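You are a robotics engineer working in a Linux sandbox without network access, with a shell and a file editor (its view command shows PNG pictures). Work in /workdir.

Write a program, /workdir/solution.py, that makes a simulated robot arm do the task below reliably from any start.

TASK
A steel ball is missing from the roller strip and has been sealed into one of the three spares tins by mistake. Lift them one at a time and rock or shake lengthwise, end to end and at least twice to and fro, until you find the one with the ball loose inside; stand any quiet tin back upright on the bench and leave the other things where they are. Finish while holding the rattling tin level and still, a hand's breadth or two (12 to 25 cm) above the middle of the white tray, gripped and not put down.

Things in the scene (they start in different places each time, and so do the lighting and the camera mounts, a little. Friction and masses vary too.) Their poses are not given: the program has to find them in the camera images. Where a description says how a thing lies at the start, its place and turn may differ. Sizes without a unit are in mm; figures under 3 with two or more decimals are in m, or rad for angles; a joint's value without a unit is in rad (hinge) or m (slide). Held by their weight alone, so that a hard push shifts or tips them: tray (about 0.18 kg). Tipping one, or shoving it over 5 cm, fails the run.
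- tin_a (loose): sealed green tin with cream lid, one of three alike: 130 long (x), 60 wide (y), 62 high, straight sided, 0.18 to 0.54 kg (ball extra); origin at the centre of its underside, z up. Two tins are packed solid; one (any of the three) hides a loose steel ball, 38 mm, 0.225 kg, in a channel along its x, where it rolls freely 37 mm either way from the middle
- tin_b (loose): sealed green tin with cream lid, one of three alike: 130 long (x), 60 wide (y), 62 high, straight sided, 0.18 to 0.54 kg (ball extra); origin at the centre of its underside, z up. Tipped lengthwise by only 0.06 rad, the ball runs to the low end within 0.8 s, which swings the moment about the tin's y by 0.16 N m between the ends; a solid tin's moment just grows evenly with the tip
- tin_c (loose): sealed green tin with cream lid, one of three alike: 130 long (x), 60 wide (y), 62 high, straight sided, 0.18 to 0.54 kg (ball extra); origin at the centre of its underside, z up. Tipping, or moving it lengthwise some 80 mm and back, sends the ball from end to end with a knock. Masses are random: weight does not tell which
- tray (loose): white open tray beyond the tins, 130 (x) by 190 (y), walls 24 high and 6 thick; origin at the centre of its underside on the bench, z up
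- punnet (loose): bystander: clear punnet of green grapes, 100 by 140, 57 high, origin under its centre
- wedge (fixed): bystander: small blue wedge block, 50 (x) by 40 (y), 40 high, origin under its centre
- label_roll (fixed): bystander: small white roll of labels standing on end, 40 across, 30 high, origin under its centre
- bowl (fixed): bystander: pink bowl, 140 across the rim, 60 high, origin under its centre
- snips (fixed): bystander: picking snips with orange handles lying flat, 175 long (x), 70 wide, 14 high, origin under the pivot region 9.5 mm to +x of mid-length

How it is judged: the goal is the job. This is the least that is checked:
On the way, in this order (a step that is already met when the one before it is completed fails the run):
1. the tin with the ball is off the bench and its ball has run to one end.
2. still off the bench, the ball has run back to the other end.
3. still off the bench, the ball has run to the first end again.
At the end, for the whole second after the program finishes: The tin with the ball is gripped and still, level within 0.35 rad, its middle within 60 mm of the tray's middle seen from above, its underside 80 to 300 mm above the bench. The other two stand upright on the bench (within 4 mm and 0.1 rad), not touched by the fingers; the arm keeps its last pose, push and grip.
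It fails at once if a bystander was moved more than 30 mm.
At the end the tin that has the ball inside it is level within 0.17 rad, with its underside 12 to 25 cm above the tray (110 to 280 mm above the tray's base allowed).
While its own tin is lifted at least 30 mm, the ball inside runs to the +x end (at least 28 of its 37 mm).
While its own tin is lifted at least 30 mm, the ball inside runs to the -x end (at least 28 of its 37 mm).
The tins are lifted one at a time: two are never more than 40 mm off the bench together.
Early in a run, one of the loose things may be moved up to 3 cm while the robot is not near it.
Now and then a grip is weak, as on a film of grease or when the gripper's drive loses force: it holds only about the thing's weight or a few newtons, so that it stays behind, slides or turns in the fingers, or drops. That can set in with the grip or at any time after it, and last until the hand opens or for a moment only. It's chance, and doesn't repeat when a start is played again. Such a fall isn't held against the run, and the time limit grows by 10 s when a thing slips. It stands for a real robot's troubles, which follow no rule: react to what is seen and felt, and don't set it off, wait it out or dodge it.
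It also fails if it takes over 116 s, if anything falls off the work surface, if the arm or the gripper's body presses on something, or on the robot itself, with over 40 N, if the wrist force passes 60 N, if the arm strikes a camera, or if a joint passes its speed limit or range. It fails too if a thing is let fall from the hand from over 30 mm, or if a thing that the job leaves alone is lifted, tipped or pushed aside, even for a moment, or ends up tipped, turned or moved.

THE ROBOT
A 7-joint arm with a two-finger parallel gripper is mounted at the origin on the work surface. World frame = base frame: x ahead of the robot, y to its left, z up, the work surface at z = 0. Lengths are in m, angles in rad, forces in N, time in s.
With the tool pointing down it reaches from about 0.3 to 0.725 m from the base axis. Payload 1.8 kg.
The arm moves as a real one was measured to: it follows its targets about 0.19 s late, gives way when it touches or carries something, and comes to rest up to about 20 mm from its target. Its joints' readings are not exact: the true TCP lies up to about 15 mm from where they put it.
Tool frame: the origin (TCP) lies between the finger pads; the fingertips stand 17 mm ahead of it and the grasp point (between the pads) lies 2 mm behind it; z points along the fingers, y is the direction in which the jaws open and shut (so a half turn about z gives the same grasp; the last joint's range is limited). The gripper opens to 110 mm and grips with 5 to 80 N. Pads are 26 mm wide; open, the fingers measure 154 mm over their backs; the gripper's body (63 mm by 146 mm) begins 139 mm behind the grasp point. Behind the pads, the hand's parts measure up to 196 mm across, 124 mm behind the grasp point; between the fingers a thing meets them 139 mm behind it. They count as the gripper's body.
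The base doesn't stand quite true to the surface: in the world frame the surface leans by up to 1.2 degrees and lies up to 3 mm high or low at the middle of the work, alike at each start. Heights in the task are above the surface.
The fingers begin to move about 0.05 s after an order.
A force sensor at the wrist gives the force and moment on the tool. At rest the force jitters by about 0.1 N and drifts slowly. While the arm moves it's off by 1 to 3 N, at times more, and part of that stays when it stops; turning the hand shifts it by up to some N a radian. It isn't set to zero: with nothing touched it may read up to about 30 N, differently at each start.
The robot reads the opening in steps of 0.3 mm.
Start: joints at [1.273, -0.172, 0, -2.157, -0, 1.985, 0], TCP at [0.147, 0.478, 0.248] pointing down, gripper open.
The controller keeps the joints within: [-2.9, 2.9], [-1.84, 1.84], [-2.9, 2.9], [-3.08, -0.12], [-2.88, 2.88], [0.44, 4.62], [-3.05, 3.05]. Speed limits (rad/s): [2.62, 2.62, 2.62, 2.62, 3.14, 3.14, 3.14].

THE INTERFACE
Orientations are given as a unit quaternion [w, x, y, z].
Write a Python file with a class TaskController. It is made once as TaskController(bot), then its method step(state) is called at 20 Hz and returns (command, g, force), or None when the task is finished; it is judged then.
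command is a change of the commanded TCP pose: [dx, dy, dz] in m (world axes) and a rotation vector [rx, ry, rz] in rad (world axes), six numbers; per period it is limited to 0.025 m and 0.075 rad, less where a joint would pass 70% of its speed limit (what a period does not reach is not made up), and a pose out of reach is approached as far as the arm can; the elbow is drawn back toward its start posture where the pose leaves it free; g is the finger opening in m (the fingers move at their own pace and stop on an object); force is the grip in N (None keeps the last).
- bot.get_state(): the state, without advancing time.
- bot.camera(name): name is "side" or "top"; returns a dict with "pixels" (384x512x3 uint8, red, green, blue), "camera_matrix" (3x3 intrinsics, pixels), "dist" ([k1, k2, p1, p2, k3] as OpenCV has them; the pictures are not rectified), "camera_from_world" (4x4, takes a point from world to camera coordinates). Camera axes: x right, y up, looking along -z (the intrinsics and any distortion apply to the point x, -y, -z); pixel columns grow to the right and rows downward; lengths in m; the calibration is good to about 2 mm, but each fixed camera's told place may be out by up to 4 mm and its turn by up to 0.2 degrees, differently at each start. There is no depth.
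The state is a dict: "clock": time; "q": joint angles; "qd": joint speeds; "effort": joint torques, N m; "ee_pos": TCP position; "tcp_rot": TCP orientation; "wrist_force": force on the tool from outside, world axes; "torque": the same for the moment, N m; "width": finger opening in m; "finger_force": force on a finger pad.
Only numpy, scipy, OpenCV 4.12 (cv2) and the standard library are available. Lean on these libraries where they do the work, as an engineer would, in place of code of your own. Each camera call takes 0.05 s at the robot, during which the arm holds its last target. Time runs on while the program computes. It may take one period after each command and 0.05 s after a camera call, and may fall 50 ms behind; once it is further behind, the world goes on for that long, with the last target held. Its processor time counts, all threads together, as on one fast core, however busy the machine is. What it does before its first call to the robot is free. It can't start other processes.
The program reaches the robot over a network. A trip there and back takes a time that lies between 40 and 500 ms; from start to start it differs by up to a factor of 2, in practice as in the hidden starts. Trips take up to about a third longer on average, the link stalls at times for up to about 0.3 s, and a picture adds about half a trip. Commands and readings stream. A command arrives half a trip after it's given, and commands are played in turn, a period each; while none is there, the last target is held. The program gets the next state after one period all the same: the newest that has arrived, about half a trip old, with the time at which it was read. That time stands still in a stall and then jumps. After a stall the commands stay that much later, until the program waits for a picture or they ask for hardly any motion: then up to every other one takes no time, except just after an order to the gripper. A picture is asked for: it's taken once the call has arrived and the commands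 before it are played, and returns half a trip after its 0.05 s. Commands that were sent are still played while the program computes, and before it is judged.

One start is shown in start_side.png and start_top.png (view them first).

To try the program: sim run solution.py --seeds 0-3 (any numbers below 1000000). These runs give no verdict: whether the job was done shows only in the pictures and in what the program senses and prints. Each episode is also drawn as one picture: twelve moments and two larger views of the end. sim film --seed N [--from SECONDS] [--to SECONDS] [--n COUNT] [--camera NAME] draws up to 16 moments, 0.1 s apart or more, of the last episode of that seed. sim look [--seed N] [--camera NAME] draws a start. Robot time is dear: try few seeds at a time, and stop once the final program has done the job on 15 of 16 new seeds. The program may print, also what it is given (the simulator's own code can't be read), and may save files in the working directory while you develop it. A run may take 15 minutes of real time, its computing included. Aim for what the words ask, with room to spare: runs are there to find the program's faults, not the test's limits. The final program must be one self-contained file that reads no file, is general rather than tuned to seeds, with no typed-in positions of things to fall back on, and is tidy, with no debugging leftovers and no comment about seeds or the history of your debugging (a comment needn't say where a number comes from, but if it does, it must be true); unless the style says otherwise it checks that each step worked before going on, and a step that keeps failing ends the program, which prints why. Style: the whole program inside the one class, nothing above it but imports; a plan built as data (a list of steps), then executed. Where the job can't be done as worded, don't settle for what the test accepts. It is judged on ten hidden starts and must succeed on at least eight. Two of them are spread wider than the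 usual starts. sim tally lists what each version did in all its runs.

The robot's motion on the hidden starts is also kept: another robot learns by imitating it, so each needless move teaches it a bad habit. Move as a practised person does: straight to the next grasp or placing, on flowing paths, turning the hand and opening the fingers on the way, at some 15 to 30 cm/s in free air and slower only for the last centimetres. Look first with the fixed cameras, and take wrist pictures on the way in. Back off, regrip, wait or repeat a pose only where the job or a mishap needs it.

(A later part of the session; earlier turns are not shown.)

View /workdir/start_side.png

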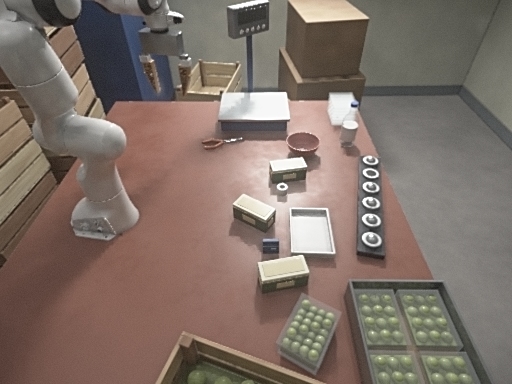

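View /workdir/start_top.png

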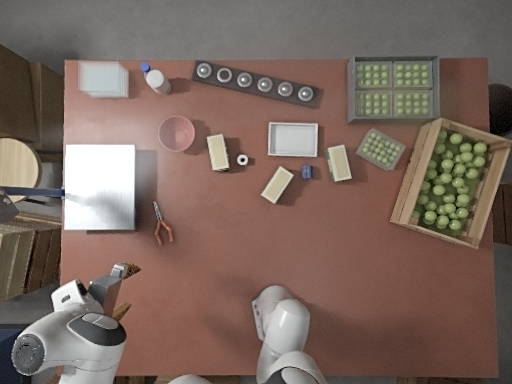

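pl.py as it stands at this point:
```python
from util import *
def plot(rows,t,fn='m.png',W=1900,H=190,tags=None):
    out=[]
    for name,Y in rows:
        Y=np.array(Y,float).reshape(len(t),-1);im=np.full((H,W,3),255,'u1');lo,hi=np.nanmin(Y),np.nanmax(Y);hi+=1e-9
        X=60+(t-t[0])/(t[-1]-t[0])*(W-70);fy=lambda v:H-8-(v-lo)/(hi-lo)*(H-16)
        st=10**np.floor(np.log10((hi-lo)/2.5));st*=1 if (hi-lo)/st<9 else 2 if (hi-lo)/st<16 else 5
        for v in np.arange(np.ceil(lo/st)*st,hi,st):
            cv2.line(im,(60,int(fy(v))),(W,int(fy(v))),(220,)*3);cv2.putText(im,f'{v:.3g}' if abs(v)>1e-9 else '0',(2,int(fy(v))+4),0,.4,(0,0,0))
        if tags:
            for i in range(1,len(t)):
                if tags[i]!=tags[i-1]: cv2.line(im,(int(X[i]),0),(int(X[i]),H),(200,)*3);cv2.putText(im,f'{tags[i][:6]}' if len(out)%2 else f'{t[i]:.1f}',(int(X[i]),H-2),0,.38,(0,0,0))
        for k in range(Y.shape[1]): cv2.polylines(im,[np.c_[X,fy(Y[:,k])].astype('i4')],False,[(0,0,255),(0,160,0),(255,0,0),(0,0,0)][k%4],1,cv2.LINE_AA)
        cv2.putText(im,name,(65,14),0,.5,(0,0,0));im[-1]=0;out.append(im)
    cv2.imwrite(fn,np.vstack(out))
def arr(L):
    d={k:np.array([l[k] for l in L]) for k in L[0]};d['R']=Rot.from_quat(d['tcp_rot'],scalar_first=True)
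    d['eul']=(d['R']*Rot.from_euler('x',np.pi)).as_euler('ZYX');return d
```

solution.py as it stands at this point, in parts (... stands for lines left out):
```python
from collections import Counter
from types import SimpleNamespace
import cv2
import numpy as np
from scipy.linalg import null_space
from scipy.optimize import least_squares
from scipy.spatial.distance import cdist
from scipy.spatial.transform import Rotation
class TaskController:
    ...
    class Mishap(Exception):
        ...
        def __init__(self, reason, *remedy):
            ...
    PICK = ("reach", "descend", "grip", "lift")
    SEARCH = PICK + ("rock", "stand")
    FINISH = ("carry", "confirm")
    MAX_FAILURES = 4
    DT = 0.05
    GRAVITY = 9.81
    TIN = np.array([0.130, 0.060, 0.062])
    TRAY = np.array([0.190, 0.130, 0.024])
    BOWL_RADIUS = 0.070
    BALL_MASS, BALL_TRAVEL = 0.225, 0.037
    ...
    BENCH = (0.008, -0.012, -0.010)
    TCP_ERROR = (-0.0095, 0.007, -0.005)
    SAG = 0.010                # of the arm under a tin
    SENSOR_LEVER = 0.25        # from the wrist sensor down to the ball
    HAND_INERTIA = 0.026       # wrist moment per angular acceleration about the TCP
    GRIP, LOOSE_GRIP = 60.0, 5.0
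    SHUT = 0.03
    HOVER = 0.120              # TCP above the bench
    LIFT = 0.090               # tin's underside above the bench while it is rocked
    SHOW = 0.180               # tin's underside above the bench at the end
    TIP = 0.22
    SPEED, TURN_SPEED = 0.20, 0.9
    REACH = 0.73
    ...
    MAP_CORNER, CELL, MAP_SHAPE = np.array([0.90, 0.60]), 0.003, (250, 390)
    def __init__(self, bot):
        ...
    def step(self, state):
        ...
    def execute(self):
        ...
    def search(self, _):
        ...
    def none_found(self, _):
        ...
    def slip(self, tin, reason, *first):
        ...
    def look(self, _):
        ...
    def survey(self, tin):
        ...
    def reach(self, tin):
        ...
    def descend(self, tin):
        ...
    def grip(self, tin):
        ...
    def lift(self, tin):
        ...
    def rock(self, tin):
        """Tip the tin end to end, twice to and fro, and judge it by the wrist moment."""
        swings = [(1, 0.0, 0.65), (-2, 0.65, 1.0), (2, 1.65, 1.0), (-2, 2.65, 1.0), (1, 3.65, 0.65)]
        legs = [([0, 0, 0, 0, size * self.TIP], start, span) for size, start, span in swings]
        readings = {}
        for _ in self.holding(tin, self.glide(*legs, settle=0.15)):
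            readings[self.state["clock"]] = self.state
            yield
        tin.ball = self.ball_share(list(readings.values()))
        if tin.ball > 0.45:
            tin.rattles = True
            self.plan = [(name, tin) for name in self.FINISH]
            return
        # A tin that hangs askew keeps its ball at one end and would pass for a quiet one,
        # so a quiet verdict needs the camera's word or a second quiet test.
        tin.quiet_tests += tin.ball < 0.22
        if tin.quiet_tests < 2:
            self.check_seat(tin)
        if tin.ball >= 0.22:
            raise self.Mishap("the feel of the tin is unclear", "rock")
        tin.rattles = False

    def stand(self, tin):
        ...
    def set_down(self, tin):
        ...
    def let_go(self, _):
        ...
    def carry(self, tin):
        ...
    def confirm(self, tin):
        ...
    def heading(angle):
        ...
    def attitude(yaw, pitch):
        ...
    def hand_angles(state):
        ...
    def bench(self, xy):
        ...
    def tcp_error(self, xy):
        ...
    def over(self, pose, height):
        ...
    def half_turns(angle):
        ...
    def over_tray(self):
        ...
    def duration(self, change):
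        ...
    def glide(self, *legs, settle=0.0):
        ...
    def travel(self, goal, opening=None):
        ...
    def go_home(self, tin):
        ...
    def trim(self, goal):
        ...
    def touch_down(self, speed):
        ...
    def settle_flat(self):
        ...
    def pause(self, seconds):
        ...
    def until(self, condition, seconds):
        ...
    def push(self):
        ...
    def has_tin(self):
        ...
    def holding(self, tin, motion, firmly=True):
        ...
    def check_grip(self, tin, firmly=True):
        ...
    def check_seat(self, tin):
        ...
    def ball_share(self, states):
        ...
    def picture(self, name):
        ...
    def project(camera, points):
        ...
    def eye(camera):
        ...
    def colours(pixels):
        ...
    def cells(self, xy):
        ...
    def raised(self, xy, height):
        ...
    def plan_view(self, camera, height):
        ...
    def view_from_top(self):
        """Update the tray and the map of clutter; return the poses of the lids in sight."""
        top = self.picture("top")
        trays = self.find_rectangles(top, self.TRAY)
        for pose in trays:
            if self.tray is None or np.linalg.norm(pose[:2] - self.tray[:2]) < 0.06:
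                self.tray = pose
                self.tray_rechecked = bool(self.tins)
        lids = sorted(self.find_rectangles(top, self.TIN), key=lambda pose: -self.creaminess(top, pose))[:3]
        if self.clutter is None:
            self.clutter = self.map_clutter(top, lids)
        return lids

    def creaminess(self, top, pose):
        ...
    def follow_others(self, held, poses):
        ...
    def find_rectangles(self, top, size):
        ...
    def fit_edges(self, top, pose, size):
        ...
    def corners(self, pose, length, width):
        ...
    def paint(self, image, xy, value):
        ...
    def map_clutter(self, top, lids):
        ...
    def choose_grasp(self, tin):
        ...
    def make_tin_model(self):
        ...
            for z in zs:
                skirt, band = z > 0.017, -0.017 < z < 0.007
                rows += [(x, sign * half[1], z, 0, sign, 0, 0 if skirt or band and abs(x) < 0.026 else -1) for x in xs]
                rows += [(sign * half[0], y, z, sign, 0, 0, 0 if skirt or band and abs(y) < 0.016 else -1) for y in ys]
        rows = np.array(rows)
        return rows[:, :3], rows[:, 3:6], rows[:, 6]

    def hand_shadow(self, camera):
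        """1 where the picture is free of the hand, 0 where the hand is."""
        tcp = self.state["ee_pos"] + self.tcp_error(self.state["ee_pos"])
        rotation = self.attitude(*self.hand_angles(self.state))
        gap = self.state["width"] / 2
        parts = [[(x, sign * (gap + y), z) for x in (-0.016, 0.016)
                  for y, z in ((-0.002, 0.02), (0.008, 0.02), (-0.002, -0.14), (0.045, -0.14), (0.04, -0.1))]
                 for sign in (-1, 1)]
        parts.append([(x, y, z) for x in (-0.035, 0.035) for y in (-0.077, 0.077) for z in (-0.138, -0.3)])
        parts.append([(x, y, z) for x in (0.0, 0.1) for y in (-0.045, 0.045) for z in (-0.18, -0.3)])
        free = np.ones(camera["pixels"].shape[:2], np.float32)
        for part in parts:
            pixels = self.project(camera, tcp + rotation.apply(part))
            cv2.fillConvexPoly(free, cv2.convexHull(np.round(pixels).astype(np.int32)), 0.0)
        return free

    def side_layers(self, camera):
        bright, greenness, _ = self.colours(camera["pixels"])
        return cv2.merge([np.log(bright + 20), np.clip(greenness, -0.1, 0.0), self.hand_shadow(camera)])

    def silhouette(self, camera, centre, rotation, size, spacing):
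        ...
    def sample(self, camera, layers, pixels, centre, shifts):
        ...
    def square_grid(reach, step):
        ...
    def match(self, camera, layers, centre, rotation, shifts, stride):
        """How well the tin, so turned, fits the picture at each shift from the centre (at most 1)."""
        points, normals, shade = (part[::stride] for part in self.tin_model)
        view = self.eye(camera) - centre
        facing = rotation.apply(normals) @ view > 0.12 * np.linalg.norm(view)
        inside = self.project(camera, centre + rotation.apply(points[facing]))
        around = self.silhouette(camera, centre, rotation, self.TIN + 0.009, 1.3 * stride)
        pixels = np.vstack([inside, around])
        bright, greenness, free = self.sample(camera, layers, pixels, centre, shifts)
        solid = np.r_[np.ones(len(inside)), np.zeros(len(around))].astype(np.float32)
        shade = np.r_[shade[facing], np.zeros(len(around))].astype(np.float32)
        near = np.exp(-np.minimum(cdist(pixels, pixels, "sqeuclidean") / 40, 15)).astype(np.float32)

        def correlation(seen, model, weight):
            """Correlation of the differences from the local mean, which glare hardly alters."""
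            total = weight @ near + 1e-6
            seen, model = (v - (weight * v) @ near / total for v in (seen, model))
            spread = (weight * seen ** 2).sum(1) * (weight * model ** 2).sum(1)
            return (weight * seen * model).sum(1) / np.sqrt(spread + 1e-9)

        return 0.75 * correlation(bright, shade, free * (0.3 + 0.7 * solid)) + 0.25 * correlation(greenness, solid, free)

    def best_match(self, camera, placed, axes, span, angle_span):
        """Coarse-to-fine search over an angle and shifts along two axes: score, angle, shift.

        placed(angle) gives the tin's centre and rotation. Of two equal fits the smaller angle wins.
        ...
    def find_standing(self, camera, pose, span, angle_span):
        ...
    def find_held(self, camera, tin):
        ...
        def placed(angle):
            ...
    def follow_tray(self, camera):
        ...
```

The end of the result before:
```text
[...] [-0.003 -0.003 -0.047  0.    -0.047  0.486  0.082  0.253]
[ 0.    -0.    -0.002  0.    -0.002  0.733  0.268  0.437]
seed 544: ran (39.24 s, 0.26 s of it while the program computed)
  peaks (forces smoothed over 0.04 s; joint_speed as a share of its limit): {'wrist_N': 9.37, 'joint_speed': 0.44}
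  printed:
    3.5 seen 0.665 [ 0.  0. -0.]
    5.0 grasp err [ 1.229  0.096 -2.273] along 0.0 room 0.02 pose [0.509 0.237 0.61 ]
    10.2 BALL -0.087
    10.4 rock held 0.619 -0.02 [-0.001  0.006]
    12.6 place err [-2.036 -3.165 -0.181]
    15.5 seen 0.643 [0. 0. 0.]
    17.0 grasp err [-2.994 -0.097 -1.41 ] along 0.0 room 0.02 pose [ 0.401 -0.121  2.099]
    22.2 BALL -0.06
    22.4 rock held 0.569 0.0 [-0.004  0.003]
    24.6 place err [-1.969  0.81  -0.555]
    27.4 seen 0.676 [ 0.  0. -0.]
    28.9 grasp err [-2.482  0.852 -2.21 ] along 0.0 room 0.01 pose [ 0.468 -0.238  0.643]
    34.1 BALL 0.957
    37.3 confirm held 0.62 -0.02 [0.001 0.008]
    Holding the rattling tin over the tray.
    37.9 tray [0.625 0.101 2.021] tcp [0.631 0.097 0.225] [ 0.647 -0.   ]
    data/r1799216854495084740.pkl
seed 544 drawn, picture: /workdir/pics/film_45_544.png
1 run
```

```bash
cd /workdir; python3 - <<'E'
s=open('solution.py').read()
s=s.replace('''        if tin.ball > 0.45:
''','''        print(f"Tin at ({tin.pose[0]:.2f}, {tin.pose[1]:.2f}) m: {tin.ball:.2f} of a loose ball's moment.")
        if tin.ball > 0.45:
''')
open('solution.py','w').write(s)
E
sed -n 1,420p solution.py; awk 'length>120{print FILENAME": "FNR}' solution.py
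```

```text
from collections import Counter
from types import SimpleNamespace

import cv2
import numpy as np
from scipy.linalg import null_space
from scipy.optimize import least_squares
from scipy.spatial.distance import cdist
from scipy.spatial.transform import Rotation


class TaskController:
    """Finds the tin with the loose ball by rocking each in turn, and holds it over the tray.

    The plan is a list of (step name, tin). A step moves the aim (x, y, z, yaw, pitch),
    yielding once a period, and raises Mishap when its check fails.
    """

    class Mishap(Exception):
        """A failed step, with the names of the steps that put it right."""

        def __init__(self, reason, *remedy):
            super().__init__(reason)
            self.remedy = remedy

    PICK = ("reach", "descend", "grip", "lift")
    SEARCH = PICK + ("rock", "stand")
    FINISH = ("carry", "confirm")
    MAX_FAILURES = 4

    DT = 0.05
    GRAVITY = 9.81
    TIN = np.array([0.130, 0.060, 0.062])
    TRAY = np.array([0.190, 0.130, 0.024])
    BOWL_RADIUS = 0.070
    BALL_MASS, BALL_TRAVEL = 0.225, 0.037

    # Calibration of the cell: the bench's plane (height at the base, slopes along x and y)
    # and the true TCP less its reading (outward, round the base, up).
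    BENCH = (0.008, -0.012, -0.010)
    TCP_ERROR = (-0.0095, 0.007, -0.005)
    SAG = 0.010                # of the arm under a tin
    SENSOR_LEVER = 0.25        # from the wrist sensor down to the ball
    HAND_INERTIA = 0.026       # wrist moment per angular acceleration about the TCP

    GRIP, LOOSE_GRIP = 60.0, 5.0
    SHUT = 0.03
    HOVER = 0.120              # TCP above the bench
    LIFT = 0.090               # tin's underside above the bench while it is rocked
    SHOW = 0.180               # tin's underside above the bench at the end
    TIP = 0.22
    SPEED, TURN_SPEED = 0.20, 0.9
    REACH = 0.73

    # Plan view of the bench: its far left corner, cell size and rows by columns.
    MAP_CORNER, CELL, MAP_SHAPE = np.array([0.90, 0.60]), 0.003, (250, 390)

    def __init__(self, bot):
        self.bot = bot
        self.tin_model = self.make_tin_model()
        self.state = bot.get_state()
        self.aim = np.r_[self.state["ee_pos"], self.hand_angles(self.state)[0], 0.0]
        self.sent = self.aim.copy()
        self.opening, self.force = 0.11, self.GRIP
        self.tins, self.tray, self.clutter = [], None, None
        self.tray_rechecked = False
        self.hold = None           # the grasp in use, from the reach until the fingers open
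        self.empty_force = 0.0     # vertical wrist reading with nothing in the hand
        self.plan = [("look", None), ("search", None)]
        self.runner = self.execute()

    def step(self, state):
        self.state = state
        if next(self.runner, "finished") == "finished":
            return None
        turn = self.attitude(*self.aim[3:]) * self.attitude(*self.sent[3:]).inv()
        command = np.r_[self.aim[:3] - self.sent[:3], turn.as_rotvec()]
        self.sent = self.aim.copy()
        return command, self.opening, self.force

    # ------------------------------------------------------------------ the plan

    def execute(self):
        failures = Counter()
        while self.plan:
            name, tin = self.plan.pop(0)
            try:
                yield from getattr(self, name)(tin) or ()
            except self.Mishap as mishap:
                failures[name] += 1
                if not mishap.remedy or failures[name] >= self.MAX_FAILURES:
                    print(f"Giving up at '{name}': {mishap}.")
                    return
                print(f"'{name}' failed: {mishap}; next: {', '.join(mishap.remedy)}.")
                self.plan[:0] = [(remedy, tin) for remedy in mishap.remedy]
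        print("Holding the rattling tin over the tray.")

    def search(self, _):
        """Plan a sweep of the tins from the hand's side; a hemmed-in one, last, may never need lifting."""
        order = sorted(self.tins, key=lambda tin: (
            -tin.ball, self.choose_grasp(tin).room < 0.007, np.linalg.norm(tin.pose[:2] - self.aim[:2])))
        for tin in order:
            tin.rattles, tin.quiet_tests = None, 0
        self.plan = [(name, tin) for tin in order for name in self.SEARCH] + [("none_found", None)]

    def none_found(self, _):
        raise self.Mishap("no tin rattled", "search")

    def slip(self, tin, reason, *first):
        """The mishap for a tin that left or moved in the hand: what is left to do with it is planned anew."""
        self.plan = [step for step in self.plan if step[1] is not tin]
        rest = {None: self.SEARCH, True: self.PICK + self.FINISH, False: ("reach",)}[tin.rattles]
        return self.Mishap(reason, *first, *rest)

    # ------------------------------------------------------------------ the steps

    def look(self, _):
        """Find the tins and the tray, and note how the side camera differs from the top one."""
        poses = self.view_from_top()
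        if len(poses) != 3 or self.tray is None:
            yield from self.pause(0.3)
            raise self.Mishap("three tins and a tray are not in sight", "look")
        self.tins = [SimpleNamespace(pose=pose, home=pose.copy(), side_bias=np.zeros(3), ball=0.0,
                                     rattles=None, quiet_tests=0, surveyed=False) for pose in poses]
        side = self.bot.camera("side")
        for tin in self.tins:
            seen = self.find_standing(side, tin.pose, 0.016, 0.0)
            if seen is not None and np.linalg.norm((seen - tin.pose)[:2]) < 0.017:
                tin.side_bias[:2] = (seen - tin.pose)[:2]

    def survey(self, tin):
        """Swing the arm out of the top camera's way and find the tin again."""
        bearing = np.arctan2(tin.pose[1], tin.pose[0])
        swung = np.arctan2(self.aim[1], self.aim[0]) - bearing
        bearing -= 0.65 * np.sign(swung if abs(swung) > 0.5 else bearing - 0.15)
        yaw = np.clip(self.aim[3], bearing - 2.0, bearing + 2.0)
        yield from self.travel(np.r_[0.42 * self.heading(bearing), 0.20, yaw, 0.0])
        yield from self.pause(0.2)
        others = [other for other in self.tins if other is not tin]
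        poses = [pose for pose in self.view_from_top()
                 if all(np.linalg.norm(pose[:2] - other.pose[:2]) > 0.045 for other in others)]
        if not poses:
            raise self.Mishap("the tin is not to be seen standing upright", "survey")
        tin.pose = min(poses, key=lambda pose: np.linalg.norm(pose[:2] - tin.pose[:2]))
        tin.surveyed = True

    def reach(self, tin):
        """Bring the open hand over the tin and check with the side camera that it is still there."""
        self.hold = self.choose_grasp(tin)
        yield from self.travel(self.over(tin.pose, self.HOVER), self.hold.opening)
        yield from self.pause(0.1)
        side = self.picture("side")
        self.empty_force = self.state["wrist_force"][2]
        seen = self.find_standing(side, tin.pose + tin.side_bias, 0.044, 0.45)
        surveyed, tin.surveyed = tin.surveyed, False
        if surveyed:
            return
        if seen is None:
            raise self.Mishap("the tin is not under the hand", "survey", "reach")
        moved = seen - tin.side_bias - tin.pose
        if np.linalg.norm(moved[:2]) > 0.006 or abs(moved[2]) > 0.1:
            tin.pose = tin.pose + moved
            self.hold = self.choose_grasp(tin)
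            yield from self.travel(self.over(tin.pose, self.HOVER), self.hold.opening)
            yield from self.pause(0.4)

    def descend(self, tin):
        """Go down round the tin, feeling for obstacles."""
        goal = self.over(tin.pose, self.hold.height)
        for _ in self.glide((goal - self.aim, 0.0, 0.85), settle=0.15):
            self.trim(goal)
            if self.push() > 7.0:
                raise self.Mishap("a finger met something", "survey", "reach", "descend")
            yield

    def grip(self, tin):
        """Shut the fingers; meanwhile see whether anything else has been moved."""
        self.opening, self.force = self.SHUT, self.GRIP
        yield from self.pause(0.2)
        self.follow_others(tin, self.view_from_top())
        gripped = yield from self.until(lambda: self.state["finger_force"] > 0.7 * self.GRIP, 1.0)
        stopped_short = self.state["ee_pos"][2] > self.aim[2] + 0.012
        if stopped_short or abs(self.state["width"] - self.TIN[1]) > 0.008:
            raise self.Mishap("the fingers missed the tin", "let_go", "survey", "reach", "descend", "grip")
        if not gripped:
            raise self.Mishap("the grip is weak", "let_go", "grip")
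        self.hold.place = self.state["ee_pos"].copy()
        if np.linalg.norm(tin.pose[:2] - tin.home[:2]) < 0.04:
            tin.home = tin.pose.copy()
        else:
            self.hold.place = self.over(tin.home, self.hold.height)[:3]

    def lift(self, tin):
        rise = self.LIFT + self.SAG + self.TIP * abs(self.hold.along)
        yield from self.holding(tin, self.glide(([0, 0, rise, 0, 0], 0.0, 0.75)))

    def rock(self, tin):
        """Tip the tin end to end, twice to and fro, and judge it by the wrist moment."""
        swings = [(1, 0.0, 0.65), (-2, 0.65, 1.0), (2, 1.65, 1.0), (-2, 2.65, 1.0), (1, 3.65, 0.65)]
        legs = [([0, 0, 0, 0, size * self.TIP], start, span) for size, start, span in swings]
        readings = {}
        for _ in self.holding(tin, self.glide(*legs, settle=0.15)):
            readings[self.state["clock"]] = self.state
            yield
        tin.ball = self.ball_share(list(readings.values()))
        print(f"Tin at ({tin.pose[0]:.2f}, {tin.pose[1]:.2f}) m: {tin.ball:.2f} of a loose ball's moment.")
        if tin.ball > 0.45:
            tin.rattles = True
            self.plan = [(name, tin) for name in self.FINISH]
            return
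        # A tin that hangs askew keeps its ball at one end and would pass for a quiet one,
        # so a quiet verdict needs the camera's word or a second quiet test.
        tin.quiet_tests += tin.ball < 0.22
        if tin.quiet_tests < 2:
            self.check_seat(tin)
        if tin.ball >= 0.22:
            raise self.Mishap("the feel of the tin is unclear", "rock")
        tin.rattles = False

    def stand(self, tin):
        """Stand a quiet tin back in its place."""
        yield from self.go_home(tin)
        goal = np.r_[self.hold.place, self.aim[3], 0.0]
        lowering = self.glide((goal + [0, 0, 0.012, 0, 0] - self.aim, 0.0, 1.0))
        for _ in self.holding(tin, lowering, firmly=False):
            self.trim(goal)
            if self.push() > 5.0:
                break
            yield
        yield from self.holding(tin, self.touch_down(0.025), firmly=False)
        if self.state["ee_pos"][2] > goal[2] + 0.012:
            yield from self.settle_flat()
        yield from self.let_go(tin)

    def set_down(self, tin):
        """Put down a tin that no longer sits as it was gripped."""
        yield from self.go_home(tin)
        yield from self.touch_down(0.07)
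        if self.has_tin():
            yield from self.settle_flat()
        yield from self.let_go(tin)

    def let_go(self, _):
        self.opening = self.hold.opening
        self.aim[2] = max(self.aim[2], self.state["ee_pos"][2])
        if not (yield from self.until(lambda: self.state["width"] > self.TIN[1] + 0.006, 1.5)):
            raise self.Mishap("the fingers do not open", "let_go")

    def carry(self, tin):
        """Take the rattling tin to its place over the tray, wherever that stands now."""
        self.view_from_top()
        if not self.tray_rechecked:
            self.follow_tray(self.picture("side"))
        goal = self.over_tray()
        yield from self.holding(tin, self.glide(
            (goal - self.aim, 0.0, self.duration(goal - self.aim)), settle=0.3))

    def confirm(self, tin):
        """Check that the tin is level, over the tray's middle and firmly held."""
        self.check_seat(tin)
        yield from self.holding(tin, self.pause(0.1))
        miss = self.over_tray()[:3] - [0, 0, self.SAG] - self.state["ee_pos"]
        if np.linalg.norm(miss) > 0.025:
            yield from self.holding(tin, self.glide((np.r_[miss, 0, 0], 0.0, 0.7), settle=0.3))
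            raise self.Mishap("the arm came to rest off the tray's middle", "confirm")

    # ------------------------------------------------------------------ motion

    @staticmethod
    def heading(angle):
        return np.array([np.cos(angle), np.sin(angle)])

    @staticmethod
    def attitude(yaw, pitch):
        """The tool pointing down, its x along the yaw and tipped about the jaws' axis."""
        return Rotation.from_euler("ZYX", [yaw, pitch, np.pi])

    @staticmethod
    def hand_angles(state):
        """Yaw and pitch of the tool."""
        return Rotation.from_quat(np.roll(state["tcp_rot"], -1)).as_euler("ZYX")[:2]

    def bench(self, xy):
        return self.BENCH[0] + self.BENCH[1] * xy[0] + self.BENCH[2] * xy[1]

    def tcp_error(self, xy):
        return Rotation.from_euler("z", np.arctan2(xy[1], xy[0])).apply(self.TCP_ERROR)

    def over(self, pose, height):
        """The aim that puts the true TCP over the grip point of a tin at this pose."""
        yaw = self.hold.yaw + self.half_turns(pose[2] - self.hold.yaw)
        xy = pose[:2] + self.hold.along * self.heading(yaw)
        return np.r_[np.r_[xy, self.bench(xy) + height] - self.tcp_error(xy), yaw, 0.0]

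    @staticmethod
    def half_turns(angle):
        """The angle less whole half turns."""
        return (angle + np.pi / 2) % np.pi - np.pi / 2

    def over_tray(self):
        """The aim over the tray, with the tin turned no more than needed to show its long side."""
        yaw = self.hold.yaw + np.clip(np.clip(self.hold.yaw, -0.8, 0.8) - self.hold.yaw, -1.4, 1.4)
        goal = self.over(np.r_[self.tray[:2], yaw], self.hold.height + self.SHOW + self.SAG)
        goal[:2] *= min(1.0, self.REACH / np.linalg.norm(goal[:2]))
        return goal

    def duration(self, change):
        return 0.25 + max(np.linalg.norm(change[:3]) / self.SPEED, abs(change[3]) / self.TURN_SPEED, 0.2)

    def glide(self, *legs, settle=0.0):
        """Move the aim by smooth legs (change, start time, duration), which may overlap."""
        end = max(start + span for _, start, span in legs) + settle
        done = np.zeros(5)
        for tick in range(1, int(np.ceil(end / self.DT)) + 1):
            total = sum(np.asarray(change) * np.sin(np.pi / 2 * np.clip((tick * self.DT - start) / span, 0, 1)) ** 2
                        for change, start, span in legs)
            self.aim += total - done
            done = total
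            yield

    def travel(self, goal, opening=None):
        """Move the empty hand: up clear of the tins, curving over to the goal."""
        up = np.array([0, 0, max(0.0, self.bench(self.aim) + self.HOVER + 0.01 - self.aim[2]), 0, 0])
        up *= up[2] > 0.02
        start = 0.35 if up.any() else 0.0
        across = goal - self.aim - up
        legs = [(across, start, self.duration(across))] + [(up, 0.0, 0.6)] * bool(up.any())
        for tick, _ in enumerate(self.glide(*legs)):
            if opening and tick * self.DT >= 2 * start:
                self.opening = opening
            yield
        self.opening = opening or self.opening

    def go_home(self, tin):
        """Carry the tin back over its place, if it is not there."""
        change = np.r_[self.hold.place[:2] - self.aim[:2], 0, 0, -self.aim[4]]
        if np.linalg.norm(change[:2]) > 0.03:
            change[3] = self.over(tin.home, 0.0)[3] - self.aim[3]
            change[2] = min(0.0, self.hold.place[2] + self.LIFT + 0.05 - self.aim[2])
        elif abs(change[4]) < 0.01:
            return
        yield from self.holding(tin, self.glide((change, 0.0, self.duration(change))), firmly=False)
        tin.pose = tin.home.copy()

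    def trim(self, goal):
        """On the way down, work off the arm's sideways error."""
        self.aim[:2] += 0.06 * np.clip(goal[:2] - self.state["ee_pos"][:2], -0.01, 0.01)

    def touch_down(self, speed):
        """Lower until the bench bears the tin, or the tin has left the fingers."""
        lowest = self.hold.place[2] - 0.02
        pushes = [-1.0, -1.0]
        for _ in self.pause((self.aim[2] - lowest) / speed + 0.8):
            pushes.append(self.push())
            if min(pushes[-3:]) > 0.8 or min(pushes[-2:]) > 4.0 or not self.has_tin():
                return
            self.aim[2] = max(lowest, self.aim[2] - speed * self.DT)
            yield
        if self.state["ee_pos"][2] < lowest:
            raise self.Mishap("the bench was not felt under the tin")

    def settle_flat(self):
        """Ease the grip and follow the tin down, so that it pivots flat onto the bench."""
        self.force = self.LOOSE_GRIP
        drop = min(0.0, self.hold.place[2] + 0.005 - self.aim[2])
        for _ in self.glide(([0, 0, drop, 0, 0], 0.0, 0.3 - drop / 0.06), settle=0.2):
            if self.push() > 20.0:
                break
            yield

    def pause(self, seconds):
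        for _ in range(round(seconds / self.DT)):
            yield

    def until(self, condition, seconds):
        for _ in self.pause(seconds):
            if condition():
                return True
            yield
        return False

    # ------------------------------------------------------------------ feeling

    def push(self):
        """Upward force on the hand."""
        return self.state["wrist_force"][2] - self.empty_force

    def has_tin(self):
        return self.state["width"] > self.TIN[1] - 0.012

    def holding(self, tin, motion, firmly=True):
        """Run a motion while watching the grip."""
        for _ in motion:
            self.check_grip(tin, firmly)
            yield
        self.check_grip(tin, firmly)

    def check_grip(self, tin, firmly=True):
        if not self.has_tin():
            below = self.state["ee_pos"][:2]
            if np.linalg.norm(below - tin.pose[:2]) < 0.07:
                raise self.slip(tin, "the tin left the fingers")
            tin.pose = np.r_[below, self.aim[3]]
            raise self.slip(tin, "the tin fell on the way", "survey")
        if firmly and self.state["finger_force"] < 0.4 * self.GRIP:
            raise self.slip(tin, "the grip has gone weak", "set_down")

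    def check_seat(self, tin):
        """Check with the side camera that the tin has not turned in the fingers."""
        side = self.picture("side")
        self.check_grip(tin)
        score, tilt = self.find_held(side, tin)
        if score < 0.22 or abs(tilt) > 0.12:
            raise self.slip(tin, "the tin has turned in the fingers", "set_down")

    def ball_share(self, states):
        """How much of a rolling ball's moment the readings hold: near 1 with the ball, 0 without.

        The moment about the jaws' axis is fitted with what a rigid load gives (tip and lengthwise
        acceleration) plus a simulated ball; the robust loss keeps the knocks from upsetting the fit.
solution.py: 692
```

```bash
cd /workdir; python3 - <<'E'
s=open('solution.py').read()
def rep(a,b):
    global s
    assert s.count(a)==1,(s.count(a),a);s=s.replace(a,b)
def span(a,b,new):
    global s
    i=s.index(a);j=s.index(b,i);s=s[:i]+new+s[j:]
span("        turn = self.attitude(*self.aim","    # -------",'''        # Stay within what one period can do, so that no part of a command is lost.
        change = self.aim - self.sent
        change /= max(1.0, np.linalg.norm(change[:3]) / 0.02, np.linalg.norm(change[3:]) / 0.072)
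        turn = self.attitude(*(self.sent + change)[3:]) * self.attitude(*self.sent[3:]).inv()
        self.sent += change
        return np.r_[change[:3], turn.as_rotvec()], self.opening, self.force

''')
span("    def travel","    def go_home",'''    def travel(self, goal, opening):
        """Move the empty hand: up clear of the tins, then curving over to the goal as the fingers open."""
        rise = self.bench(self.aim) + self.HOVER + 0.01 - self.aim[2]
        rise, delay = (rise, 0.35) if rise > 0.02 else (0.0, 0.0)
        up = np.array([0, 0, rise, 0, 0])
        across = goal - self.aim - up
        for tick, _ in enumerate(self.glide((up, 0.0, 0.6), (across, delay, self.duration(across)))):
            if tick * self.DT >= 2 * delay:
                self.opening = opening
            yield

''')
rep("0.20, yaw, 0.0])","0.20, yaw, 0.0], self.hold.opening)")
rep("if self.clutter is None:","if not self.tins:")
rep('''        return 0.75 * correlation(bright, shade, free * (0.3 + 0.7 * solid)) + 0.25 * correlation(greenness, solid, free)''','''        return (0.75 * correlation(bright, shade, free * (0.3 + 0.7 * solid))
                + 0.25 * correlation(greenness, solid, free))''')
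rep('''    def lift(self, tin):
''','''    def lift(self, tin):
        """Raise the tin until it can be tipped clear of its neighbours."""
''')
rep('''    def let_go(self, _):
''','''    def let_go(self, _):
        """Open the fingers and stop pressing down."""
''')
rep("def hand_shadow","def free_of_hand");rep("self.hand_shadow(","self.free_of_hand(")
open('solution.py','w').write(s)
E
python3 -c "
from pl import *
m=[]
for e in load('data/r*'):
  d=arr(e['log']);i=np.where(d['tag']=='descend')[0]
  for s in np.split(i,np.where(np.diff(i)>1)[0]+1):
    if len(s):f=d['wrist_force'][s,2];m.append((f-f[0]).max())
print(np.sort(m)[-8:])"
sed -n '425,$p' solution.py; sim run solution.py --seeds 1000-1007
```

```text
[1.9849401  2.04117917 2.06746702 2.07255103 2.23849206 2.25572587
 2.80302338 4.04304108]
        pitch = np.array([self.hand_angles(state)[1] for state in states])
        along = np.array([state["ee_pos"][:2] for state in states]) @ self.heading(self.aim[3])
        moment = np.array([state["torque"][:2] for state in states]) @ self.heading(self.aim[3] + np.pi / 2)
        gaps = np.diff(time)
        surge, spin = (np.r_[0, 2 * np.diff(np.diff(v) / gaps) / (gaps[1:] + gaps[:-1]), 0] for v in (along, pitch))

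        fine = np.arange(time[0], time[-1], 0.005)
        place = speed = 0.0
        ball = []
        for pull in np.interp(fine, time, 5 / 7 * (self.GRAVITY * np.sin(pitch) - surge)):
            speed += pull * 0.005
            place += speed * 0.005
            if abs(place) >= self.BALL_TRAVEL:
                place, speed, pull = np.sign(place) * self.BALL_TRAVEL, 0.0, 0.0
            ball.append(self.BALL_MASS * (self.GRAVITY * place + self.SENSOR_LEVER * pull))

        # The ball's place is known only once the first tip has sent it to an end.
        first_tip = time[np.argmax(pitch > 0.7 * self.TIP)]
        use = np.r_[False, np.maximum(gaps[1:], gaps[:-1]) < 1.5 * self.DT, False] & (time > first_tip + 0.3)
        terms = np.c_[np.interp(time, fine, ball), np.ones_like(time), pitch, surge][use]
        felt = (moment - self.HAND_INERTIA * spin)[use]
        guess = np.linalg.lstsq(terms, felt, rcond=None)[0]
        return least_squares(lambda k: terms @ k - felt, guess, lambda k: terms,
                             loss="soft_l1", f_scale=0.01).x[0]

    # ------------------------------------------------------------------ seeing from the top

    def picture(self, name):
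        camera = self.bot.camera(name)
        self.state = self.bot.get_state()
        return camera

    @staticmethod
    def project(camera, points):
        """Pixel positions of world points, with the lens's radial distortion."""
        pose, matrix, (k1, k2, _, _, k3) = camera["camera_from_world"], camera["camera_matrix"], camera["dist"]
        local = points @ pose[:3, :3].T + pose[:3, 3]
        ray = local[..., :2] * [-1, 1] / local[..., 2:]
        r2 = ray[..., :1] ** 2 + ray[..., 1:] ** 2
        return (ray * (1 + r2 * (k1 + r2 * (k2 + r2 * k3))) * np.diag(matrix)[:2] + matrix[:2, 2]).astype(np.float32)

    @staticmethod
    def eye(camera):
        return np.linalg.inv(camera["camera_from_world"])[:3, 3]

    @staticmethod
    def colours(pixels):
        """Brightness, greenness (low on the red bench) and yellowness."""
        red, green, blue = cv2.split(pixels.astype(np.float32))
        total = red + green + blue + 1
        return green, (green - red) / total, (green - blue) / total

    def cells(self, xy):
        """Column and row in the plan view."""
        return ((self.MAP_CORNER - xy) / self.CELL)[..., ::-1]

    def raised(self, xy, height):
        return np.stack([xy[..., 0], xy[..., 1], self.bench(np.moveaxis(xy, -1, 0)) + height], -1)

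    def plan_view(self, camera, height):
        """The picture laid out on a plane at this height above the bench."""
        rows, columns = self.MAP_SHAPE
        coarse = (np.stack(np.indices((rows // 5, columns // 5)), -1) * 5 + 2) * self.CELL
        lookup = cv2.resize(self.project(camera, self.raised(self.MAP_CORNER - coarse, height)), (columns, rows))
        return cv2.remap(camera["pixels"], lookup, None, cv2.INTER_LINEAR)

    def view_from_top(self):
        """Update the tray and the map of clutter; return the poses of the lids in sight."""
        top = self.picture("top")
        trays = self.find_rectangles(top, self.TRAY)
        for pose in trays:
            if self.tray is None or np.linalg.norm(pose[:2] - self.tray[:2]) < 0.06:
                self.tray = pose
                self.tray_rechecked = bool(self.tins)
        lids = sorted(self.find_rectangles(top, self.TIN), key=lambda pose: -self.creaminess(top, pose))[:3]
        if not self.tins:
            self.clutter = self.map_clutter(top, lids)
        return lids

    def creaminess(self, top, pose):
        spots = np.array([self.corners(pose, length, 0.03) for length in (0.02, 0.06, 0.10)])
        lookup = self.project(top, self.raised(spots, self.TIN[2]))
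        return np.median(self.colours(cv2.remap(top["pixels"], lookup, None, cv2.INTER_LINEAR))[2])

    def follow_others(self, held, poses):
        for tin in self.tins:
            for pose in poses:
                if tin is not held and np.linalg.norm(pose[:2] - tin.pose[:2]) < 0.045:
                    tin.pose = pose

    def find_rectangles(self, top, size):
        """Poses (x, y, yaw) of the pale rectangles of this size."""
        bright, greenness, yellowness = self.colours(self.plan_view(top, size[2]))
        pale = (greenness > -0.04) & (greenness < 0.025)
        found = []
        for tint in (True, yellowness > 0.022, yellowness < 0.03):
            for level in (95, 130, 165):
                mask = (pale & tint & (bright > level)).astype(np.uint8)
                mask = cv2.morphologyEx(mask, cv2.MORPH_OPEN, np.ones((3, 3), np.uint8))
                for outline in cv2.findContours(mask, cv2.RETR_EXTERNAL, cv2.CHAIN_APPROX_SIMPLE)[0]:
                    if cv2.contourArea(outline) * self.CELL ** 2 < 0.7 * size[0] * size[1]:
                        continue
                    points = self.MAP_CORNER - outline[:, 0, ::-1] * self.CELL
                    centre, sides, angle = cv2.minAreaRect(points.astype(np.float32))
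                    if (np.abs(np.sort(sides)[::-1] - size[:2]).max() > 0.022
                            or any(np.linalg.norm(pose[:2] - centre) < 0.04 for pose in found)):
                        continue
                    pose = self.fit_edges(top, np.r_[centre, np.radians(angle + 90 * (sides[0] < sides[1]))], size)
                    if pose is not None:
                        found.append(pose)
        return found

    def fit_edges(self, top, pose, size):
        """Refine a rectangle's pose on its four edges; None if they are faint or misplaced."""
        green = top["pixels"][..., 1].astype(np.float32)
        steps = np.linspace(-0.012, 0.012, 25)
        for _ in range(3):
            shift, twist, excess, contrast = np.zeros(2), 0.0, np.zeros(4), []
            for side in range(4):
                out, run = self.heading(pose[2] + side * np.pi / 2), self.heading(pose[2] + (side + 1) * np.pi / 2)
                half, length = size[side % 2] / 2, size[1 - side % 2]
                stations = np.r_[np.linspace(-0.45, -0.15, 8), np.linspace(0.15, 0.45, 8)] * length
                xy = pose[:2] + stations[:, None, None] * run + (half + steps)[:, None] * out
                strip = cv2.remap(green, self.project(top, self.raised(xy, size[2])), None, cv2.INTER_CUBIC)
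                fall = -np.gradient(strip.reshape(2, 8, -1).mean(1), axis=1)
                weight = np.maximum(fall - 0.5 * fall.max(1, keepdims=True), 1e-9)
                first, second = weight @ steps / weight.sum(1)
                excess[side] = (first + second) / 2
                contrast.append(fall.max(1).min())
                twist += side % 2 * (first - second) / (1.2 * length)
                # An edge turned to the camera is widened by the wall below it, so it counts less.
                facing = (self.eye(top)[:2] - pose[:2]) @ out
                shift += out * (excess[side] - 0.0008) * np.clip(0.5 - facing / 0.4, 0, 1)
            pose = pose + np.r_[shift, twist]
        oversize = excess[:2] + excess[2:]
        return pose if min(contrast) > 2.5 and oversize.min() > -0.005 and oversize.max() < 0.015 else None

    def corners(self, pose, length, width):
        signs = np.array([[1, 1], [-1, 1], [-1, -1], [1, -1]]) / 2
        return pose[:2] + (signs * [length, width]) @ [self.heading(pose[2]), self.heading(pose[2] + np.pi / 2)]

    def paint(self, image, xy, value):
        cv2.fillConvexPoly(image, cv2.convexHull(np.round(self.cells(xy) * 16).astype(np.int32)), value, shift=4)

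    def map_clutter(self, top, lids):
        """Plan view of what stands on the bench besides the tins."""
        height = 0.04
        greenness = self.colours(self.plan_view(top, height))[1]
        # Glare greys the bench too, but broadly: it does not stand out from its surroundings.
        stands_out = cv2.morphologyEx(greenness, cv2.MORPH_TOPHAT, np.ones((61, 61), np.uint8)) > 0.03
        not_red = greenness > -0.05
        clutter = (not_red & (stands_out | (greenness > -0.012))).astype(np.uint8)
        clutter = cv2.morphologyEx(clutter, cv2.MORPH_OPEN, np.ones((2, 2), np.uint8))
        eye = self.eye(top)
        for pose in lids:
            rim = self.corners(pose, self.TIN[0] + 0.014, self.TIN[1] + 0.014)
            outline = [eye[:2] + (rim - eye[:2]) * (eye[2] - height) / (eye[2] - z) for z in (0.0, self.TIN[2])]
            self.paint(clutter, np.vstack(outline), 0)
        # The bowl is much the colour of the bench and is found by its rim.
        radius = round(self.BOWL_RADIUS / self.CELL)
        circles = cv2.HoughCircles(self.plan_view(top, 0.06)[..., 0], cv2.HOUGH_GRADIENT, 1, radius,
                                   param1=40, param2=10, minRadius=radius - 2, maxRadius=radius + 2)
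        for column, row, _ in [] if circles is None else circles[0]:
            disc = cv2.circle(np.zeros_like(clutter), (int(column), int(row)), radius + 1, 1, -1)
            if not_red[disc > 0].mean() < 0.08:
                return clutter | disc
        return clutter

    def choose_grasp(self, tin):
        """The grip point along the tin and the opening that leave the fingers most room."""
        bearing = np.arctan2(tin.pose[1], tin.pose[0])
        # Of the two equal grasps, take the shorter turn, leaning to the middle of the wrist's range.
        yaws = bearing + self.half_turns(tin.pose[2] - bearing) + np.array([-np.pi, 0, np.pi])
        yaw = min(yaws[np.abs(yaws - bearing) < 2.2], key=lambda y: abs(y - self.aim[3]) + 0.5 * abs(y))
        taken = self.clutter.copy()
        self.paint(taken, self.corners(self.tray, *self.TRAY[:2]), 1)
        for other in self.tins:
            if other is not tin:
                self.paint(taken, self.corners(other.pose, *self.TIN[:2]), 1)
        free = cv2.distanceTransform(1 - taken, cv2.DIST_L2, cv2.DIST_MASK_PRECISE) * self.CELL - self.CELL / 2
        axes = np.array([self.heading(yaw), self.heading(yaw + np.pi / 2)])
        finger = np.array([(x, y) for x in (-0.013, 0.0, 0.013) for y in (0.0, 0.008, 0.016)])
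        options = []
        for along in np.linspace(-0.035, 0.035, 15):
            for opening in (0.076, 0.082, 0.088, 0.094, 0.100):
                left = finger + [along, opening / 2]
                spots = self.cells(tin.pose[:2] + np.vstack([left, left * [1, -1]]) @ axes)
                gap = cv2.remap(free, spots[None].astype(np.float32), None, cv2.INTER_LINEAR).min()
                room = min(gap, (opening - self.TIN[1]) / 2)
                options.append((min(room, 0.018) - 0.2 * abs(along) + 0.01 * min(gap, 0.02), room, along, opening))
        _, room, along, opening = max(options)
        return SimpleNamespace(yaw=yaw, along=along, opening=opening, room=room, place=None,
                               height=0.048 if room > 0.009 else 0.054)

    # ------------------------------------------------------------------ seeing from the side

    def make_tin_model(self):
        """Points on the tin about its middle, their normals and their shade.

        The lid is pale (1), the walls are dark (-1), the lid's skirt and the labels lie between (0).
        """
        half = self.TIN / 2
        xs, ys, zs = (np.linspace(0.002 - h, h - 0.002, n) for h, n in zip(half, (18, 9, 11)))
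        rows = [(x, y, half[2], 0, 0, 1, 1) for x in xs for y in ys]
        for sign in (-1, 1):
            for z in zs:
                skirt, band = z > 0.017, -0.017 < z < 0.007
                rows += [(x, sign * half[1], z, 0, sign, 0, 0 if skirt or band and abs(x) < 0.026 else -1) for x in xs]
                rows += [(sign * half[0], y, z, sign, 0, 0, 0 if skirt or band and abs(y) < 0.016 else -1) for y in ys]
        rows = np.array(rows)
        return rows[:, :3], rows[:, 3:6], rows[:, 6]

    def free_of_hand(self, camera):
        """1 where the picture is free of the hand, 0 where the hand is."""
        tcp = self.state["ee_pos"] + self.tcp_error(self.state["ee_pos"])
        rotation = self.attitude(*self.hand_angles(self.state))
        gap = self.state["width"] / 2
        parts = [[(x, sign * (gap + y), z) for x in (-0.016, 0.016)
                  for y, z in ((-0.002, 0.02), (0.008, 0.02), (-0.002, -0.14), (0.045, -0.14), (0.04, -0.1))]
                 for sign in (-1, 1)]
        parts.append([(x, y, z) for x in (-0.035, 0.035) for y in (-0.077, 0.077) for z in (-0.138, -0.3)])
        parts.append([(x, y, z) for x in (0.0, 0.1) for y in (-0.045, 0.045) for z in (-0.18, -0.3)])
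        free = np.ones(camera["pixels"].shape[:2], np.float32)
        for part in parts:
            pixels = self.project(camera, tcp + rotation.apply(part))
            cv2.fillConvexPoly(free, cv2.convexHull(np.round(pixels).astype(np.int32)), 0.0)
        return free

    def side_layers(self, camera):
        bright, greenness, _ = self.colours(camera["pixels"])
        return cv2.merge([np.log(bright + 20), np.clip(greenness, -0.1, 0.0), self.free_of_hand(camera)])

    def silhouette(self, camera, centre, rotation, size, spacing):
        """Pixels along the outline of a box."""
        box = (np.array(list(np.ndindex(2, 2, 2))) - 0.5) * size
        hull = cv2.convexHull(self.project(camera, centre + rotation.apply(box)))[:, 0]
        return np.vstack([np.linspace(a, b, 2 + int(np.linalg.norm(b - a) / spacing))
                          for a, b in zip(hull, np.roll(hull, 1, axis=0))]).astype(np.float32)

    def sample(self, camera, layers, pixels, centre, shifts):
        """The layers at a thing's pixels, one row for each shift of the thing from its centre."""
        slide = self.project(camera, centre + shifts) - self.project(camera, centre)
        return cv2.split(cv2.remap(layers, pixels + slide[:, None], None, cv2.INTER_LINEAR))

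    @staticmethod
    def square_grid(reach, step):
        line = np.arange(-reach, reach + step / 2, step)
        return np.stack(np.meshgrid(line, line), -1).reshape(-1, 2)

    def match(self, camera, layers, centre, rotation, shifts, stride):
        """How well the tin, so turned, fits the picture at each shift from the centre (at most 1)."""
        points, normals, shade = (part[::stride] for part in self.tin_model)
        view = self.eye(camera) - centre
        facing = rotation.apply(normals) @ view > 0.12 * np.linalg.norm(view)
        inside = self.project(camera, centre + rotation.apply(points[facing]))
        around = self.silhouette(camera, centre, rotation, self.TIN + 0.009, 1.3 * stride)
        pixels = np.vstack([inside, around])
        bright, greenness, free = self.sample(camera, layers, pixels, centre, shifts)
        solid = np.r_[np.ones(len(inside)), np.zeros(len(around))].astype(np.float32)
        shade = np.r_[shade[facing], np.zeros(len(around))].astype(np.float32)
        near = np.exp(-np.minimum(cdist(pixels, pixels, "sqeuclidean") / 40, 15)).astype(np.float32)

        def correlation(seen, model, weight):
            """Correlation of the differences from the local mean, which glare hardly alters."""
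            total = weight @ near + 1e-6
            seen, model = (v - (weight * v) @ near / total for v in (seen, model))
            spread = (weight * seen ** 2).sum(1) * (weight * model ** 2).sum(1)
            return (weight * seen * model).sum(1) / np.sqrt(spread + 1e-9)

        return (0.75 * correlation(bright, shade, free * (0.3 + 0.7 * solid))
                + 0.25 * correlation(greenness, solid, free))

    def best_match(self, camera, placed, axes, span, angle_span):
        """Coarse-to-fine search over an angle and shifts along two axes: score, angle, shift.

        placed(angle) gives the tin's centre and rotation. Of two equal fits the smaller angle wins.
        """
        layers = self.side_layers(camera)
        angle, shift = 0.0, np.zeros(2)
        for reach, step, sweep, notch, stride in ((span, 0.004, angle_span, 0.15, 5),
                                                  (0.006, 0.002, 0.18, 0.06, 2),
                                                  (0.002, 0.001, 0.04, 0.02, 1)):
            grid = shift + self.square_grid(reach, step)
            angles = angle + np.arange(-sweep, sweep + notch / 2, notch)
            scores = np.array([self.match(camera, layers, *placed(a), grid @ axes, stride) - 0.12 * abs(a)
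                               for a in angles])
            row, column = np.unravel_index(scores.argmax(), scores.shape)
            angle, shift = angles[row], grid[column]
        return scores.max(), angle, shift

    def find_standing(self, camera, pose, span, angle_span):
        """The pose of a tin standing upright near this pose, or None."""
        centre = self.raised(pose[:2], self.TIN[2] / 2)
        score, angle, shift = self.best_match(
            camera, lambda a: (centre, Rotation.from_euler("z", pose[2] + a)), np.eye(3)[:2], span, angle_span)
        return pose + np.r_[shift, angle] if score > 0.42 else None

    def find_held(self, camera, tin):
        """How well the held tin is seen, and how far it has turned about the pads."""
        yaw, pitch = self.hand_angles(self.state)
        pads = self.state["ee_pos"] + self.tcp_error(self.state["ee_pos"]) + np.r_[tin.side_bias[:2], 0]

        def placed(angle):
            rotation = Rotation.from_euler("ZY", [yaw, pitch + angle])
            return pads + rotation.apply([-self.hold.along, 0, self.TIN[2] / 2 - self.hold.height]), rotation

        return self.best_match(camera, placed, null_space([pads - self.eye(camera)]).T, 0.016, 0.9)[:2]

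    def follow_tray(self, camera):
        """Find the tray's outline near its last place: pale just inside, red bench just outside."""
        layers = self.side_layers(camera)
        centre, rotation = self.raised(self.tray[:2], self.TRAY[2] / 2), Rotation.from_euler("z", self.tray[2])
        shifts = self.square_grid(0.039, 0.003) @ np.eye(3)[:2]
        paleness = []
        for margin in (-0.009, 0.009):
            outline = self.silhouette(camera, centre, rotation, self.TRAY + margin, 1.5)
            _, greenness, free = self.sample(camera, layers, outline, centre, shifts)
            paleness.append((greenness * free).sum(1) / (free.sum(1) + 1e-6))
        contrast = paleness[0] - paleness[1]
        shift = shifts[contrast.argmax()]
        if contrast.max() > 0.012 and np.linalg.norm(shift) > 0.01:
            self.tray = self.tray + shift
seed 1000: ran (15.37 s, 0.08 s of it while the program computed)
  peaks (forces smoothed over 0.04 s; joint_speed as a share of its limit): {'wrist_N': 6.67, 'joint_speed': 0.23}
  printed:
    Tin at (0.42, 0.32) m: 0.84 of a loose ball's moment.
    Holding the rattling tin over the tray.
seed 1001: ran (55.48 s, 0.33 s of it while the program computed)
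  peaks (forces smoothed over 0.04 s; joint_speed as a share of its limit): {'wrist_N': 16.48, 'joint_speed': 0.29}
  printed:
    'lift' failed: the grip has gone weak; next: set_down, reach, descend, grip, lift, rock, stand.
    Tin at (0.37, 0.23) m: -0.05 of a loose ball's moment.
    'rock' failed: the tin has turned in the fingers; next: set_down, reach, descend, grip, lift, rock, stand.
    Tin at (0.38, 0.23) m: -0.08 of a loose ball's moment.
    Tin at (0.43, -0.01) m: -0.05 of a loose ball's moment.
    Tin at (0.49, -0.19) m: 0.97 of a loose ball's moment.
    Holding the rattling tin over the tray.
seed 1002: ran (52.68 s, 0.31 s of it while the program computed)
  peaks (forces smoothed over 0.04 s; joint_speed as a share of its limit): {'wrist_N': 8.41, 'joint_speed': 0.34}
  printed:
    Tin at (0.44, 0.06) m: -0.12 of a loose ball's moment.
    Tin at (0.60, 0.24) m: 0.07 of a loose ball's moment.
    Tin at (0.49, -0.28) m: -0.11 of a loose ball's moment.
    'none_found' failed: no tin rattled; next: search.
    Tin at (0.60, 0.23) m: 0.73 of a loose ball's moment.
    Holding the rattling tin over the tray.
seed 1003: ran (39.3 s, 0.19 s of it while the program computed)
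  peaks (forces smoothed over 0.04 s; joint_speed as a share of its limit): {'wrist_N': 9.53, 'joint_speed': 0.29}
  printed:
    Tin at (0.51, 0.34) m: -0.20 of a loose ball's moment.
    Tin at (0.45, -0.09) m: -0.11 of a loose ball's moment.
    Tin at (0.36, -0.30) m: 0.87 of a loose ball's moment.
    Holding the rattling tin over the tray.
seed 1004: ran (35.13 s, 0.18 s of it while the program computed)
  peaks (forces smoothed over 0.04 s; joint_speed as a share of its limit): {'wrist_N': 6.88, 'joint_speed': 0.32}
  printed:
    'rock' failed: the tin left the fingers; next: reach, descend, grip, lift, rock, stand.
    Tin at (0.49, 0.27) m: -0.09 of a loose ball's moment.
    'lift' failed: the grip has gone weak; next: set_down, reach, descend, grip, lift, rock, stand.
    Tin at (0.49, -0.04) m: 0.66 of a loose ball's moment.
    Holding the rattling tin over the tray.
seed 1005: ran (14.49 s, 0.15 s of it while the program computed)
  peaks (forces smoothed over 0.04 s; joint_speed as a share of its limit): {'wrist_N': 9.61, 'joint_speed': 0.36}
  printed:
    Tin at (0.42, 0.26) m: 1.05 of a loose ball's moment.
    Holding the rattling tin over the tray.
seed 1006: ran (15.89 s, 0.19 s of it while the program computed)
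  peaks (forces smoothed over 0.04 s; joint_speed as a share of its limit): {'wrist_N': 9.68, 'joint_speed': 0.4}
  printed:
    Tin at (0.62, 0.17) m: 0.86 of a loose ball's moment.
    Holding the rattling tin over the tray.
seed 1007: ran (26.59 s, 0.25 s of it while the program computed)
  peaks (forces smoothed over 0.04 s; joint_speed as a share of its limit): {'wrist_N': 7.73, 'joint_speed': 0.34}
  printed:
    Tin at (0.47, 0.16) m: -0.10 of a loose ball's moment.
    Tin at (0.56, -0.03) m: 0.85 of a loose ball's moment.
    Holding the rattling tin over the tray.
seed 1000 drawn, picture: /workdir/pics/film_53_1000.png
seed 1001 drawn, picture: /workdir/pics/film_53_1001.png
seed 1002 drawn, picture: /workdir/pics/film_53_1002.png
seed 1003 drawn, picture: /workdir/pics/film_53_1003.png
seed 1004 drawn, picture: /workdir/pics/film_53_1004.png
seed 1005 drawn, picture: /workdir/pics/film_53_1005.png
seed 1006 drawn, picture: /workdir/pics/film_53_1006.png
seed 1007 drawn, picture: /workdir/pics/film_53_1007.png
8 run
```

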